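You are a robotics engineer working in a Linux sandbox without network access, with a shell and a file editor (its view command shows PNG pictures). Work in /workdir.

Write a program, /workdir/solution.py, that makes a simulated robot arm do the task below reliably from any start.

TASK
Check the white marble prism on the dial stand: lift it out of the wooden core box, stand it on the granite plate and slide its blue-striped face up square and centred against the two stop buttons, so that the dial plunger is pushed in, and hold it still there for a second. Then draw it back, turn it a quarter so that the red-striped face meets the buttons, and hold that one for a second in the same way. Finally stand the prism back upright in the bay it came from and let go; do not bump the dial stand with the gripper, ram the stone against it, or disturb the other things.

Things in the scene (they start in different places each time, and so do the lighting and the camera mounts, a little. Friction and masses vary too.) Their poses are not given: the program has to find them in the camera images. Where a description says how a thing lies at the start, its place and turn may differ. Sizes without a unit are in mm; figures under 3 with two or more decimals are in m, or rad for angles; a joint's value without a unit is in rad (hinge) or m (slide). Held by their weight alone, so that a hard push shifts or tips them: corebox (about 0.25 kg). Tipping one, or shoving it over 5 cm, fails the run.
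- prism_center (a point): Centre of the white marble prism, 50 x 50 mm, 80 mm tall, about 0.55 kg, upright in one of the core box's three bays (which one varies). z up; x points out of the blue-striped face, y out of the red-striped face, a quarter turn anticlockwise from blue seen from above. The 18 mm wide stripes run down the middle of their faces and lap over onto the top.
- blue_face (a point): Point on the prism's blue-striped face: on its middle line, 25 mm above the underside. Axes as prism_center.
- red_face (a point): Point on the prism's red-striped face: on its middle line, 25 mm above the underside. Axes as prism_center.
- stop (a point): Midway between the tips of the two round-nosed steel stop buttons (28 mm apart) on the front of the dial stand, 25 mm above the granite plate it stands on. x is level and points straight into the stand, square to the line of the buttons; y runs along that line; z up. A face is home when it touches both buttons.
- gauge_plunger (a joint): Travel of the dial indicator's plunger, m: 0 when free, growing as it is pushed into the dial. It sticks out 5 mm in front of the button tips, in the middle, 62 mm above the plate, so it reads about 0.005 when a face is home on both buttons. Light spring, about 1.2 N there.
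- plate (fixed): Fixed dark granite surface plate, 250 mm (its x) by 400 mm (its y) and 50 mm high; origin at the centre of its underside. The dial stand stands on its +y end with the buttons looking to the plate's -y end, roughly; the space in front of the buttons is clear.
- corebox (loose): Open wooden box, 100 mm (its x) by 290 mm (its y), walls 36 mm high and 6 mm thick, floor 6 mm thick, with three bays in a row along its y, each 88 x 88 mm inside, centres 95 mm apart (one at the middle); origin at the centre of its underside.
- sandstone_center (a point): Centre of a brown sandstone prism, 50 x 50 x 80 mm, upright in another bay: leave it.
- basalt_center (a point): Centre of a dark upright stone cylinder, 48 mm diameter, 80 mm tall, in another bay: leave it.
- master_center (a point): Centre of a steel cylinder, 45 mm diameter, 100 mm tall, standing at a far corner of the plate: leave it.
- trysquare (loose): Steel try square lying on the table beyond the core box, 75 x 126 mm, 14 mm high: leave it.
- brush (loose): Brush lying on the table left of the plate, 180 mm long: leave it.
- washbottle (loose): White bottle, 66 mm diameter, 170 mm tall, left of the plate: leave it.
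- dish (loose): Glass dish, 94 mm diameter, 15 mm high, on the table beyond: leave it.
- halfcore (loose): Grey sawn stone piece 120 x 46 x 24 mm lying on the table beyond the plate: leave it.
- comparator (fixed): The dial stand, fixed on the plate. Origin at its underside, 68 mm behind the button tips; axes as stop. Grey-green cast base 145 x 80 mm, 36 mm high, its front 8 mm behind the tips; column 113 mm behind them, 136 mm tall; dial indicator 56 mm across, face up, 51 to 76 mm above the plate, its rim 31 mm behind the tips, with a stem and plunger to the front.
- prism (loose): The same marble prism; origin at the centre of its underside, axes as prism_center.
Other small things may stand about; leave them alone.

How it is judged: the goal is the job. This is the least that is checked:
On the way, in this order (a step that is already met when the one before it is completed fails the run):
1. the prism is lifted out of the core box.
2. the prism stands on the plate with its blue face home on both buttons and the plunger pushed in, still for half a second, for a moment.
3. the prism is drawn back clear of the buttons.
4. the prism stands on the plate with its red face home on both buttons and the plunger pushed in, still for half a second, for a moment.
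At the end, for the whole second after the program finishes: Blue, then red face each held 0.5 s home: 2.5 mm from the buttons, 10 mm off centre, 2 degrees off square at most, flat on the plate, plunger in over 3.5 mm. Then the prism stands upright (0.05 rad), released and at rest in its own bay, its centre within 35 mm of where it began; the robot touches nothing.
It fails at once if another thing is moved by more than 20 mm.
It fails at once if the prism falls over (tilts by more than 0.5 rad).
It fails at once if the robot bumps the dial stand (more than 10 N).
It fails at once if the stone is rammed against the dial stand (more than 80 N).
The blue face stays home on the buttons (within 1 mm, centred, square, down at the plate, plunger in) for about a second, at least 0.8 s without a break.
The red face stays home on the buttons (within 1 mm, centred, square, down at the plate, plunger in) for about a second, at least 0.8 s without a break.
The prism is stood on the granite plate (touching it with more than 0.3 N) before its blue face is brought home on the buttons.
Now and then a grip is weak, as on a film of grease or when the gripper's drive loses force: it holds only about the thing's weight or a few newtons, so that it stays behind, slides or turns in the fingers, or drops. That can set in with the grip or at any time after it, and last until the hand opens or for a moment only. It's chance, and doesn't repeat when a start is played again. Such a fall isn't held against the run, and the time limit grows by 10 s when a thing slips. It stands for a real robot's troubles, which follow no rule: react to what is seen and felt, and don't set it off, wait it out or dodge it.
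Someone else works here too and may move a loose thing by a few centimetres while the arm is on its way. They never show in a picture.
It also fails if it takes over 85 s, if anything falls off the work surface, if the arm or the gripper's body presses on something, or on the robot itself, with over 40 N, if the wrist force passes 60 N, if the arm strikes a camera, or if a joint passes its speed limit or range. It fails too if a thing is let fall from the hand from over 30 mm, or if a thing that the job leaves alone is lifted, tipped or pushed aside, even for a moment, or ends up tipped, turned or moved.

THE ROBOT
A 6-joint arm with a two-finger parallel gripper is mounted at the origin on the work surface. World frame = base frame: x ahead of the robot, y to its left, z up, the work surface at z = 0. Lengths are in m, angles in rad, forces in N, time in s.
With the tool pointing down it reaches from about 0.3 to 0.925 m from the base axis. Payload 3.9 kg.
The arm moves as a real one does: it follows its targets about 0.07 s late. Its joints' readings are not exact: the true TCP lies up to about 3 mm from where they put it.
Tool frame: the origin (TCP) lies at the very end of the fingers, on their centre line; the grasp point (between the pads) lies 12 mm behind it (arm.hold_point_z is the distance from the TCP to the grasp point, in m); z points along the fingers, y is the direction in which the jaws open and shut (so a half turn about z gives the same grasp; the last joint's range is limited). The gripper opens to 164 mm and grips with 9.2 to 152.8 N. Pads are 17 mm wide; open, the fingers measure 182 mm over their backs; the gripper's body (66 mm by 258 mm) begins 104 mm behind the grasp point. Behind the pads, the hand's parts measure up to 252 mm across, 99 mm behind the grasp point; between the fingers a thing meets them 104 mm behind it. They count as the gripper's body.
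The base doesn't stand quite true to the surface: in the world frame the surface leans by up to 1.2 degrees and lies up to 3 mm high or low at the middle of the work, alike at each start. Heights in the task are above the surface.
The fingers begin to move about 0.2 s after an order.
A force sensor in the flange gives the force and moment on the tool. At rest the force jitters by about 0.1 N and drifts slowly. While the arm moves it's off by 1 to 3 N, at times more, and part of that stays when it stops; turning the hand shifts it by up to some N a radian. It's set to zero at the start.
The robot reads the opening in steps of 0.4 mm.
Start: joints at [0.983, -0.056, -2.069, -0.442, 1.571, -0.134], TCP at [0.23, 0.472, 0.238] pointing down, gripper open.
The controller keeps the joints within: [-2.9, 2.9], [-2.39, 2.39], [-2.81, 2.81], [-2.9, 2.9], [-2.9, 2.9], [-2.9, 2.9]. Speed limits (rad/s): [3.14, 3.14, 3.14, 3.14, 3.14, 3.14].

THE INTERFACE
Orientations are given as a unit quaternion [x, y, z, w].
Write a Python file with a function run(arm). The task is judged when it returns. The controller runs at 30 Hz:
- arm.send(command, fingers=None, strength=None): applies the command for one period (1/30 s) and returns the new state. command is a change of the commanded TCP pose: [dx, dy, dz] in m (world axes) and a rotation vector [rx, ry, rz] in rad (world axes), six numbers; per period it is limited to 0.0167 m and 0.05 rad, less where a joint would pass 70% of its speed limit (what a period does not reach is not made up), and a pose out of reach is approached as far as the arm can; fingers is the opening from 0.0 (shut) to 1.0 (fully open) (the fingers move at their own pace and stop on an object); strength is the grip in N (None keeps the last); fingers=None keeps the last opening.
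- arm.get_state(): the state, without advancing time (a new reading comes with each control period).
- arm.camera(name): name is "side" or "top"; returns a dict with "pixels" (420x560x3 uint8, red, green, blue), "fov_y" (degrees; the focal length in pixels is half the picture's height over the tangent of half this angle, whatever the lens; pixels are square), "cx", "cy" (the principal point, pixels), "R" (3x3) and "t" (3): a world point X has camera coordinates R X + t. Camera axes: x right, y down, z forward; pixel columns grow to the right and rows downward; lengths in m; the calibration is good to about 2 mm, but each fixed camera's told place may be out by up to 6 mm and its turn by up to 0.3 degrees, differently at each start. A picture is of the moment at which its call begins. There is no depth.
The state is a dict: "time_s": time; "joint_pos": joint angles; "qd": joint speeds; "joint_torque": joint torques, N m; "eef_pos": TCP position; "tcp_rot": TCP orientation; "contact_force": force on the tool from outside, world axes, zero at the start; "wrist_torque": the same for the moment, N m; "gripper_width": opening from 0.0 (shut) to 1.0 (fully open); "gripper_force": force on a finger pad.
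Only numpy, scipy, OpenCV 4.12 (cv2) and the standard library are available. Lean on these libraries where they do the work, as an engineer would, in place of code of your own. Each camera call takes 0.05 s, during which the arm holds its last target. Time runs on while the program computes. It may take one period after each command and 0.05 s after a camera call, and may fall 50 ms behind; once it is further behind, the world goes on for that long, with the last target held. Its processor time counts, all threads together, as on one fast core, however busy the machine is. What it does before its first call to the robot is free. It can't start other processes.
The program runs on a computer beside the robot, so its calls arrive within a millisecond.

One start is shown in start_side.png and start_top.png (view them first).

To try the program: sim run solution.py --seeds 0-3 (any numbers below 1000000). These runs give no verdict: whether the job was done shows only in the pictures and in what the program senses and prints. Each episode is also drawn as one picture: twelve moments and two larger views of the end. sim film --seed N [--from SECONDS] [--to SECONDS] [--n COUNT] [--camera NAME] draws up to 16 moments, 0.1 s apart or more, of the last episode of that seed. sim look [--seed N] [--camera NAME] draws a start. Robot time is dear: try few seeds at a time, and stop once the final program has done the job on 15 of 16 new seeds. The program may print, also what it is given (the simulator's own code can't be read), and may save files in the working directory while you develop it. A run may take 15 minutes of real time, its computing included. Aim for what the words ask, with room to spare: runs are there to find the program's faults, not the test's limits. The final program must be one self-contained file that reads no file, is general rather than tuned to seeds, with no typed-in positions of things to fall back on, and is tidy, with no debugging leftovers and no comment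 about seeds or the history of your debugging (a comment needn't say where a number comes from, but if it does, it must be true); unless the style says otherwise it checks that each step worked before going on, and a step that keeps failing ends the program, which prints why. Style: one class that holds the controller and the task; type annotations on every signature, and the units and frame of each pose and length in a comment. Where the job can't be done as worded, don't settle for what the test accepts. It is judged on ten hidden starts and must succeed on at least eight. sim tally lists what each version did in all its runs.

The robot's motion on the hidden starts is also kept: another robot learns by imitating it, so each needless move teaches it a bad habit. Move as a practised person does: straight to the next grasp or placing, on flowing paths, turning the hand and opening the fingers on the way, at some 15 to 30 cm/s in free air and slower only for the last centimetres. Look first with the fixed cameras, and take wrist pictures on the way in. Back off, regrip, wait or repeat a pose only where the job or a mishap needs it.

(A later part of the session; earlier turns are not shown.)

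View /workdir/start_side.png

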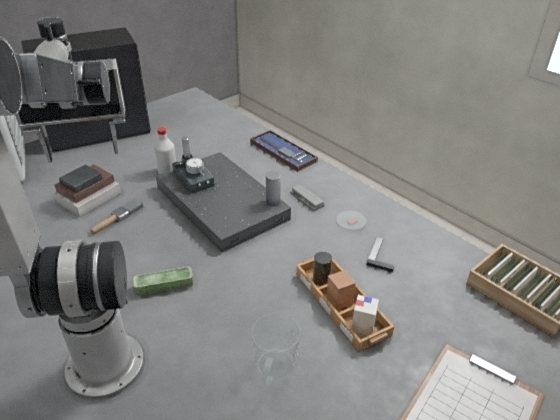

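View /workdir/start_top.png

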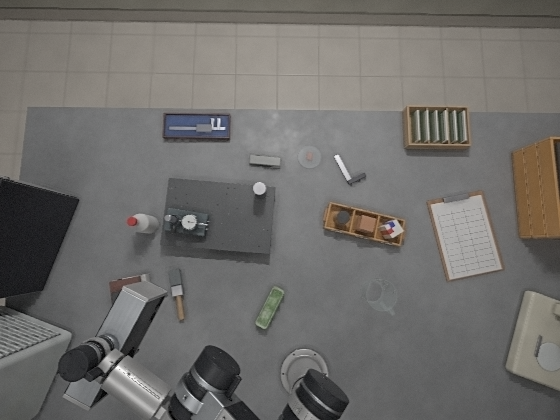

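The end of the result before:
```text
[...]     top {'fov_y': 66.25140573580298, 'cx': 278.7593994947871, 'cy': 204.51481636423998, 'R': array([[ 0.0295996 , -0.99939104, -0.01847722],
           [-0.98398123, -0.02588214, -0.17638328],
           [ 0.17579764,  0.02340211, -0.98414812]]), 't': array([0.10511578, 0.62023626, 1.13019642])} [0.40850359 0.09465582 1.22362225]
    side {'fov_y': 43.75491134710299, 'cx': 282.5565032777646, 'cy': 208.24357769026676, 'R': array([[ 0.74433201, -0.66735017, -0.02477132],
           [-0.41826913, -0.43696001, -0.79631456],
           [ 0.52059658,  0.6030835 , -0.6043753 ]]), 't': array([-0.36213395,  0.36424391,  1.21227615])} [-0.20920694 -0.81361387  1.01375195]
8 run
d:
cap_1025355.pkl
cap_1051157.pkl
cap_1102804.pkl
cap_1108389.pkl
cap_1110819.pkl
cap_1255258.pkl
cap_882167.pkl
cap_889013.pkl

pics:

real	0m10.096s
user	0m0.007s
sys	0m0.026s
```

```bash
cd /workdir; i=0; for k in 1025355 1255258 889013 1108389 1110819 1102804 882167 1051157; do mv d/cap_$k.pkl d/s$i.pkl; i=$((i+1)); done
cat > v.py <<'E'
import pickle,cv2,numpy as np
T=[];S=[]
for i in range(8):
    s,c=pickle.load(open(f'd/s{i}.pkl','rb'))
    t=c['top'][0]['pixels'];d=c['side'][0]['pixels']
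    print(np.std(t.astype(float)-c['top'][1]['pixels']))
    T.append(cv2.resize(t[150:290,130:440,::-1],None,fx=3,fy=3,interpolation=cv2.INTER_CUBIC))
    S.append(cv2.resize(d[110:370,130:430,::-1],None,fx=2,fy=2,interpolation=cv2.INTER_CUBIC))
cv2.imwrite('T.png',np.vstack([np.hstack(T[i:i+2]) for i in range(0,8,2)]))
cv2.imwrite('S.png',np.vstack([np.hstack(S[i:i+3]) for i in range(0,6,3)]))
s,c=pickle.load(open(f'd/s0.pkl','rb'))
t=c['top'][0]['pixels'];d=c['side'][0]['pixels']
f=lambda a,x,y:cv2.resize(a[y-45:y+45,x-55:x+55,::-1],None,fx=8,fy=8,interpolation=cv2.INTER_CUBIC)
cv2.imwrite('Z.png',np.vstack([np.hstack([f(t,195,220),f(t,365,225)]),np.hstack([f(d,200,175),f(d,350,305)])]))
E
python3 v.py
```

View /workdir/T.png

View /workdir/S.png

View /workdir/Z.png

```text
2.2047279756389795
2.077491154962272
2.542526059524362
2.2853705220075975
2.208896335222539
2.4790572956666694
2.3441046868290543
2.2663007296035436
```

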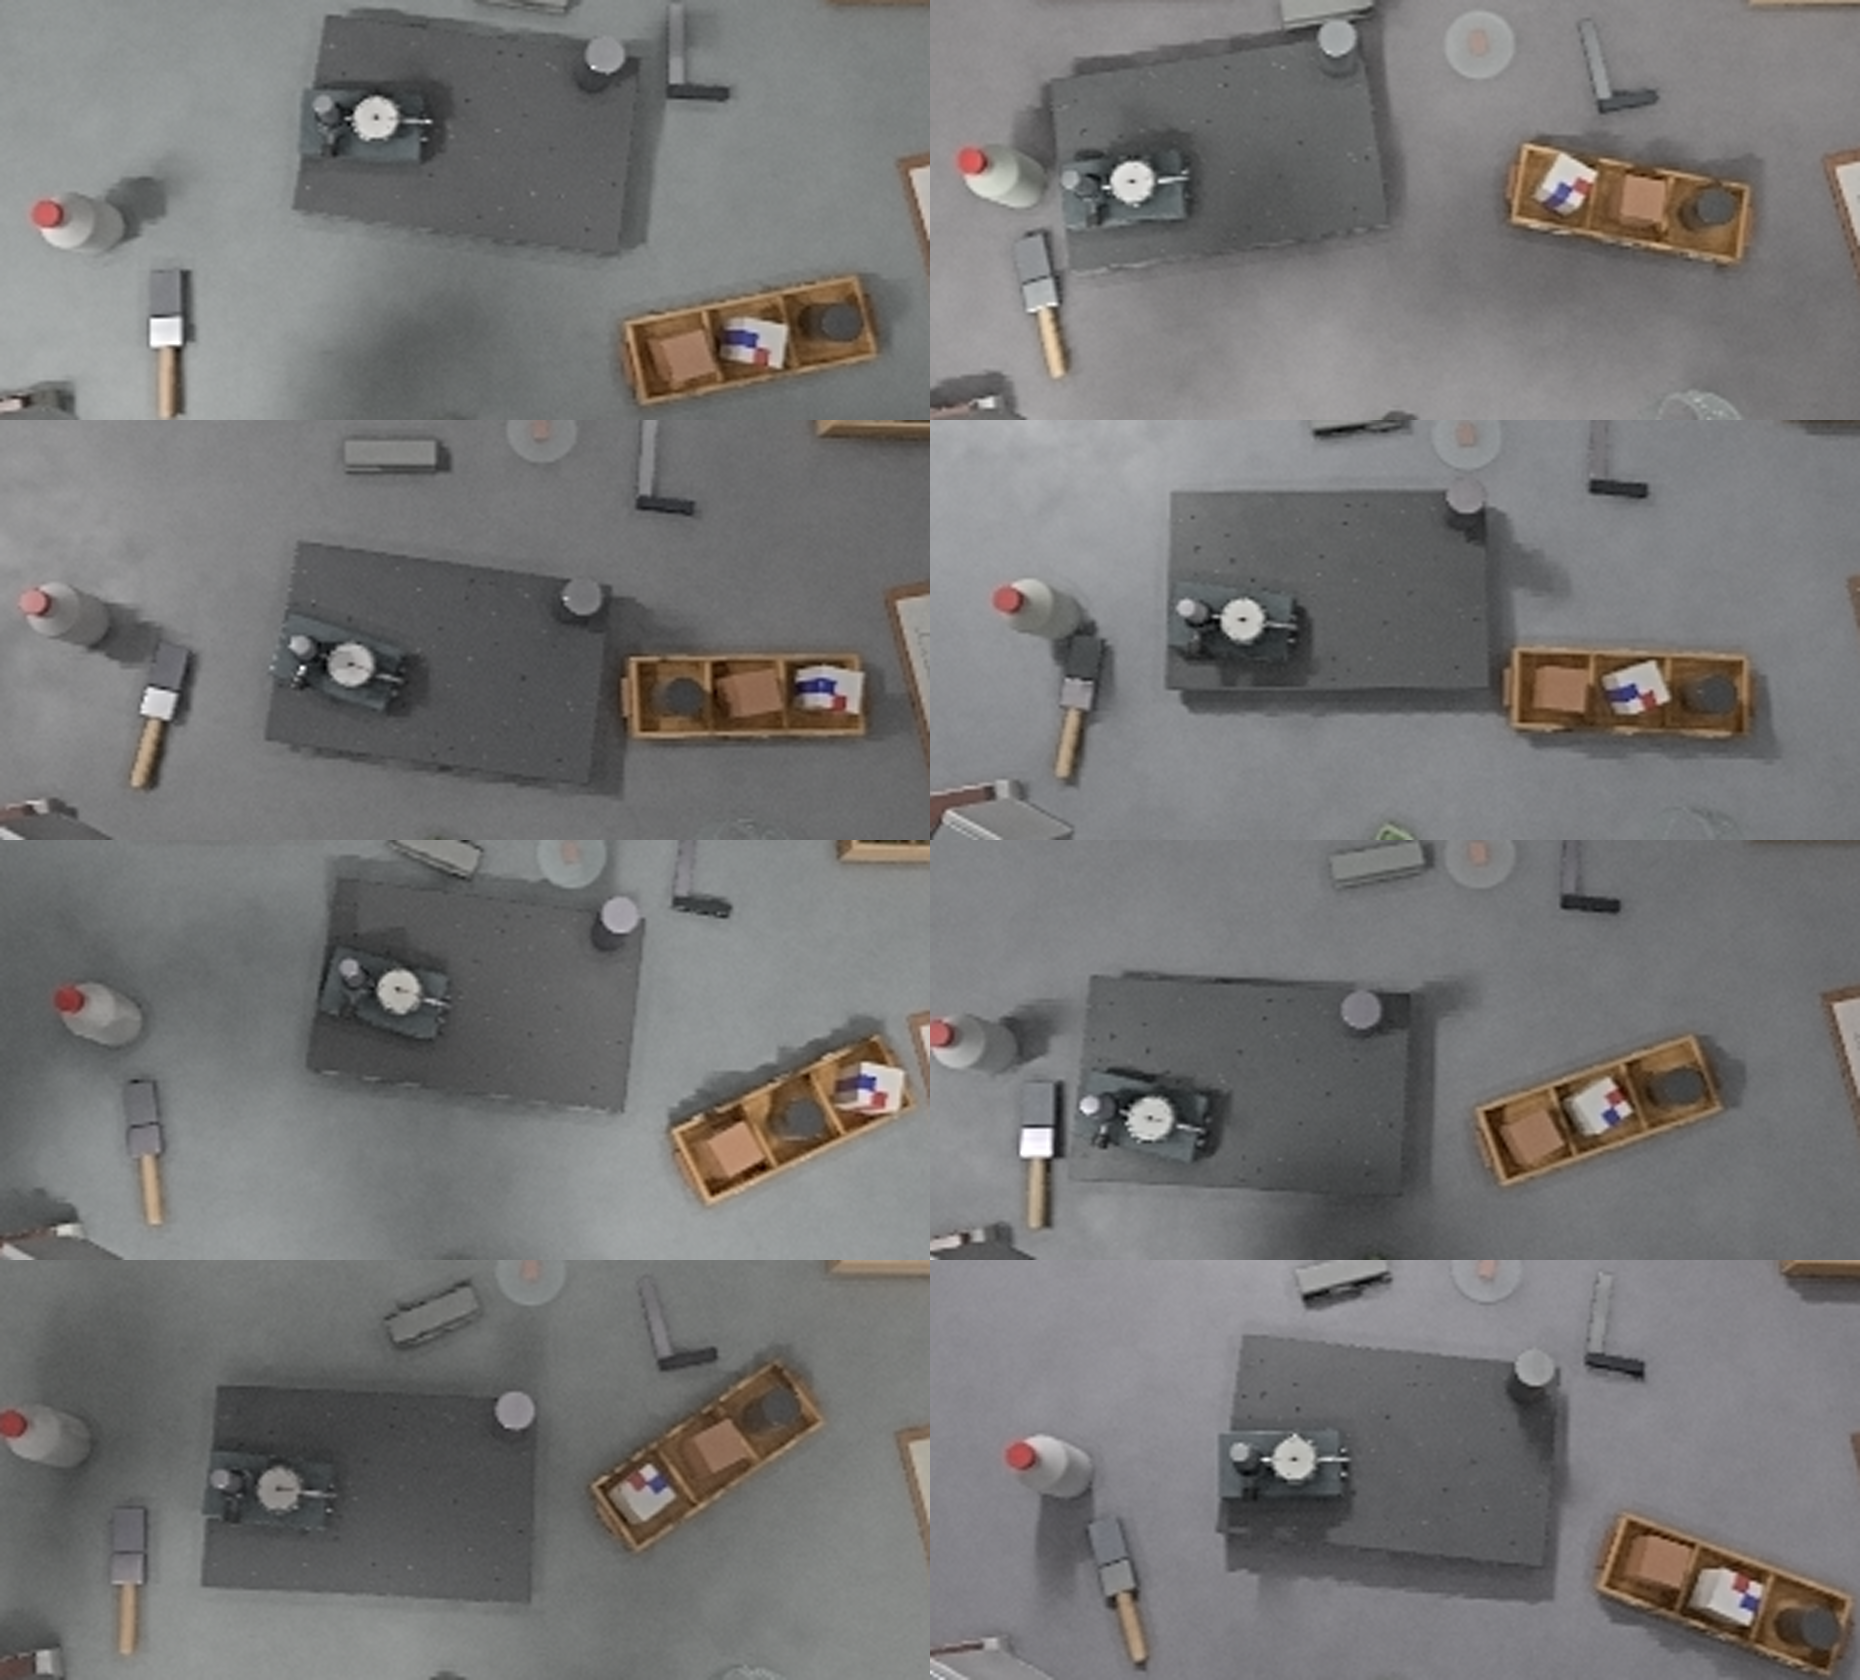

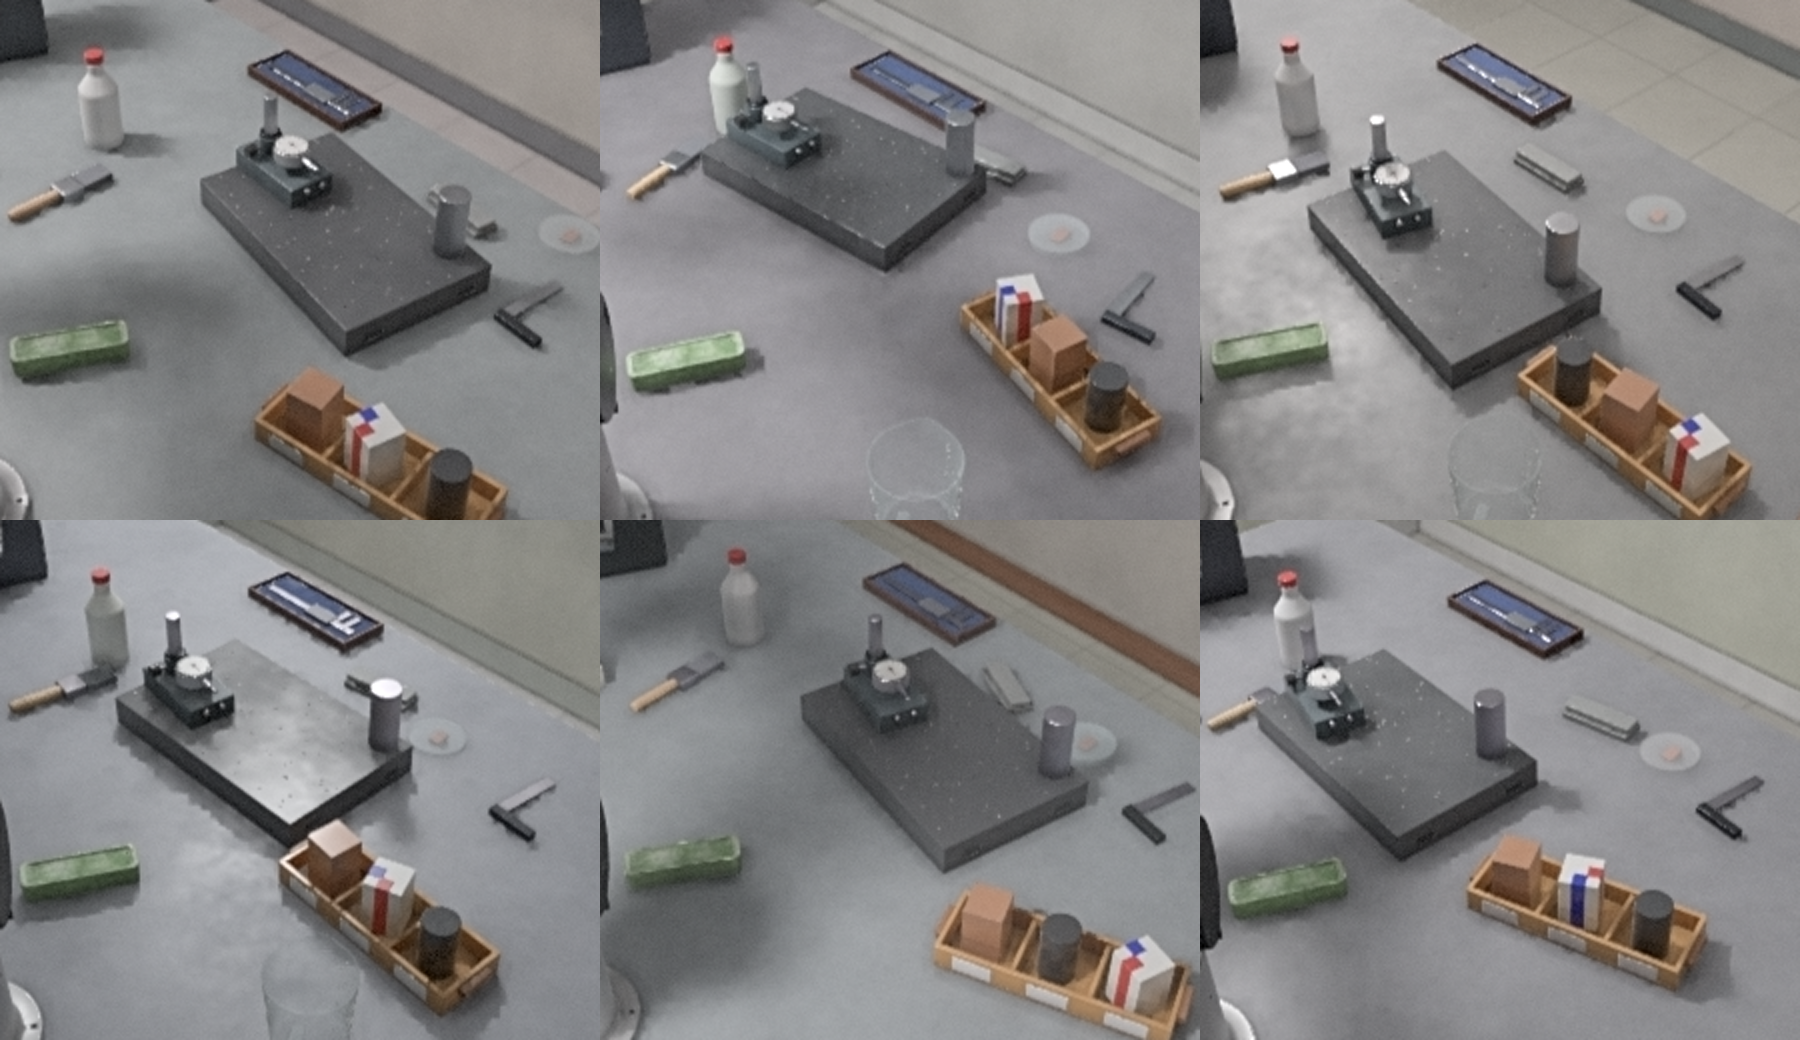

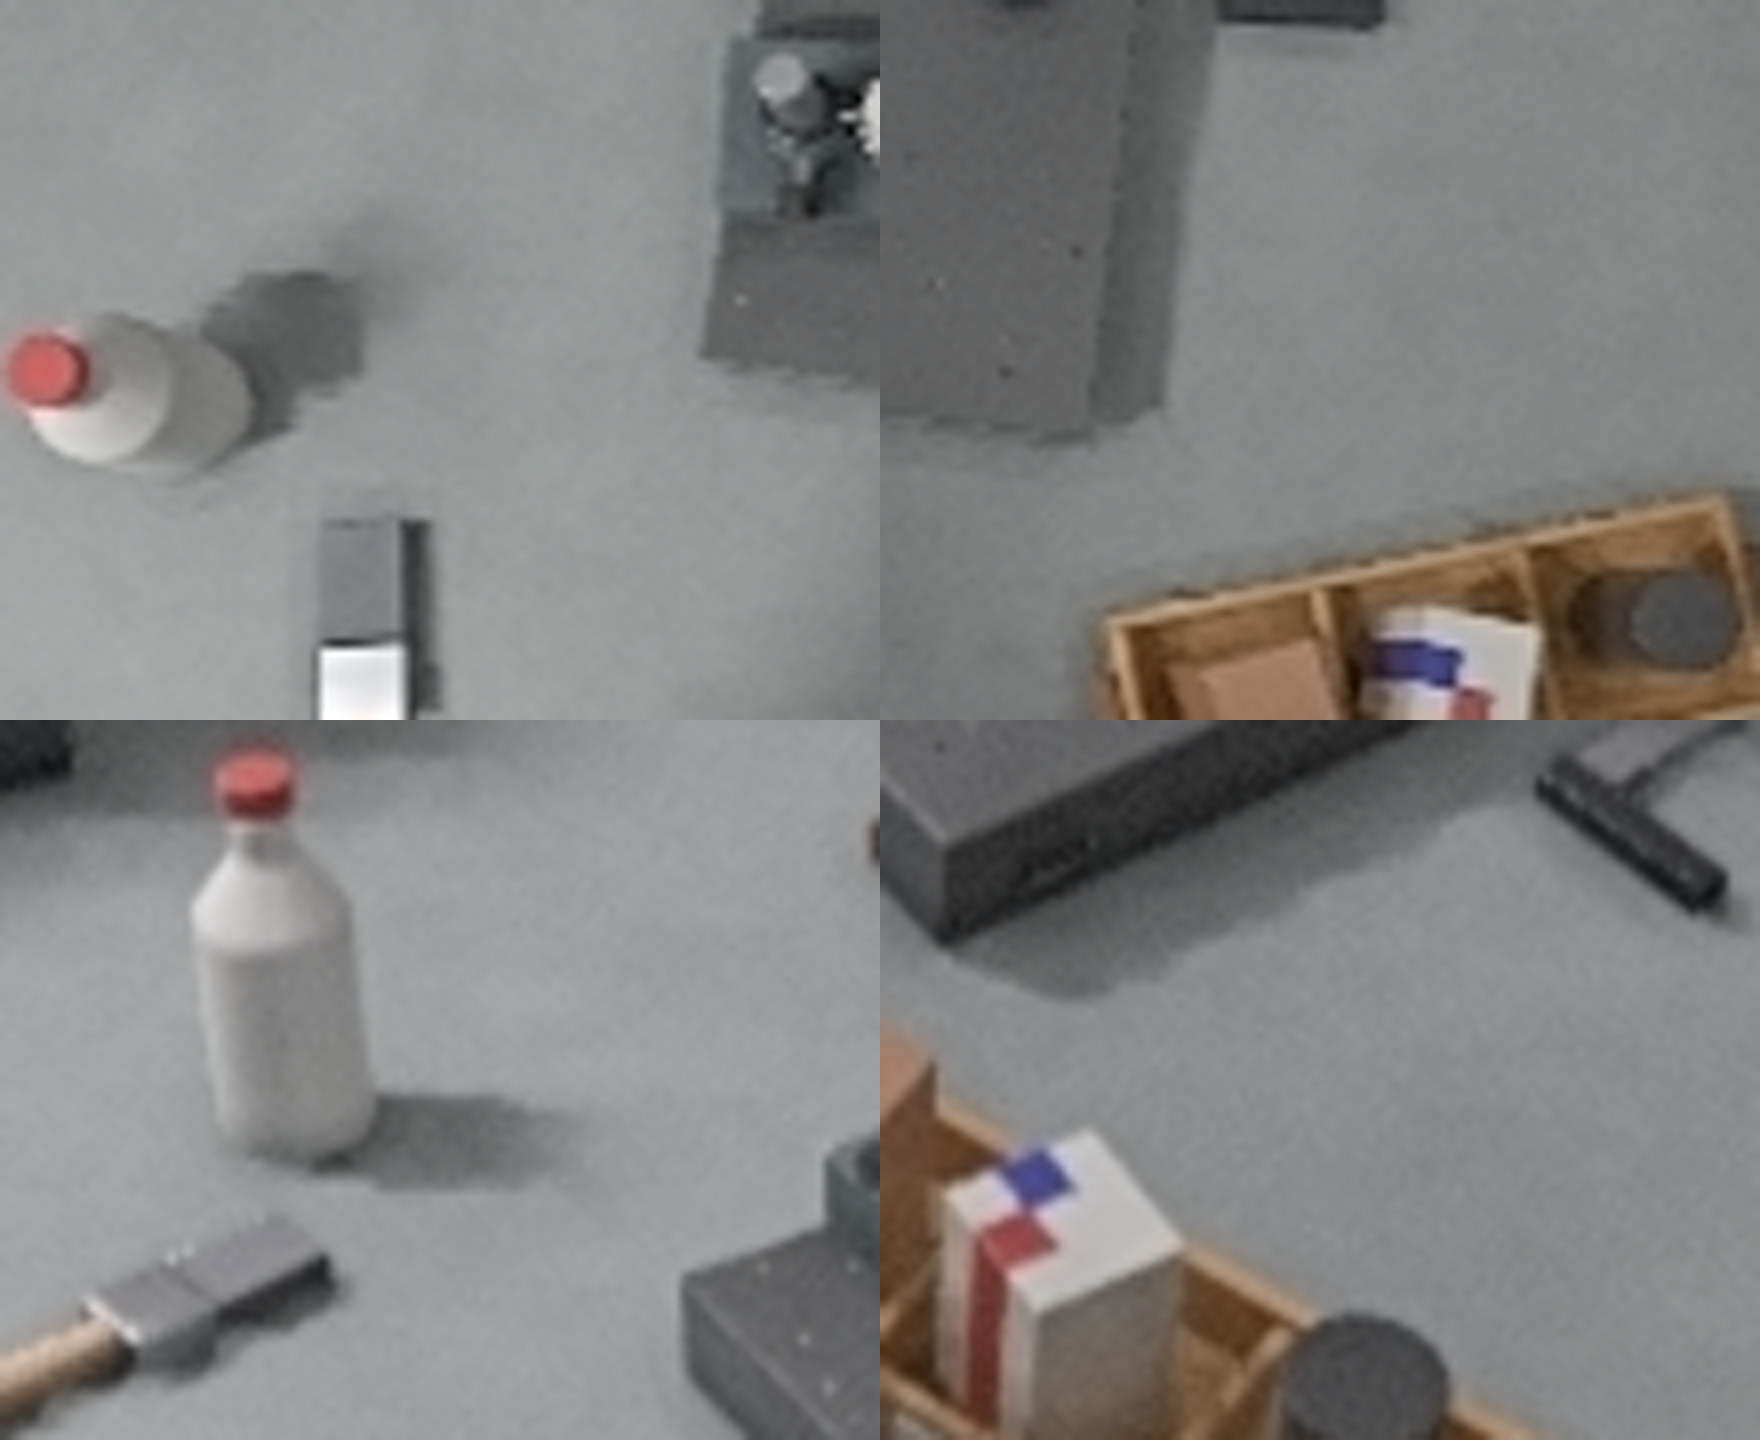

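```bash
cd /workdir; cat > v.py <<'E'
import pickle,cv2,numpy as np
tp=[(376,118),(202,182),(352,245),(312,200),(398,152),(221,279),(279,229),(363,199)]
sp=[(290,150),(178,112),(192,176),(193,146),(289,151),(124,159)]
f=lambda a,x,y:cv2.resize(a[y-30:y+34,x-32:x+32,::-1],None,fx=7,fy=7,interpolation=cv2.INTER_CUBIC)
o=[]
for i in range(6):
    s,c=pickle.load(open(f'd/s{i}.pkl','rb'))
    m=lambda n:np.clip(np.mean([x['pixels'] for x in c[n]],0)*1.4,0,255).astype('u1')
    o.append(np.hstack([f(m('top'),130+tp[i][0]//3,150+tp[i][1]//3),f(m('side'),130+sp[i][0]//2,110+sp[i][1]//2)]))
cv2.imwrite('Z.png',np.vstack([np.hstack(o[i:i+2]) for i in (0,2,4)]))
s,c=pickle.load(open(f'd/s1.pkl','rb'))
cv2.imwrite('T.png',cv2.resize(m('top')[...,::-1],None,fx=3,fy=3,interpolation=cv2.INTER_CUBIC))
cv2.imwrite('S.png',cv2.resize(m('side')[...,::-1],None,fx=3,fy=3,interpolation=cv2.INTER_CUBIC))
E
python3 v.py
```

View /workdir/Z.png

View /workdir/T.png

View /workdir/S.png

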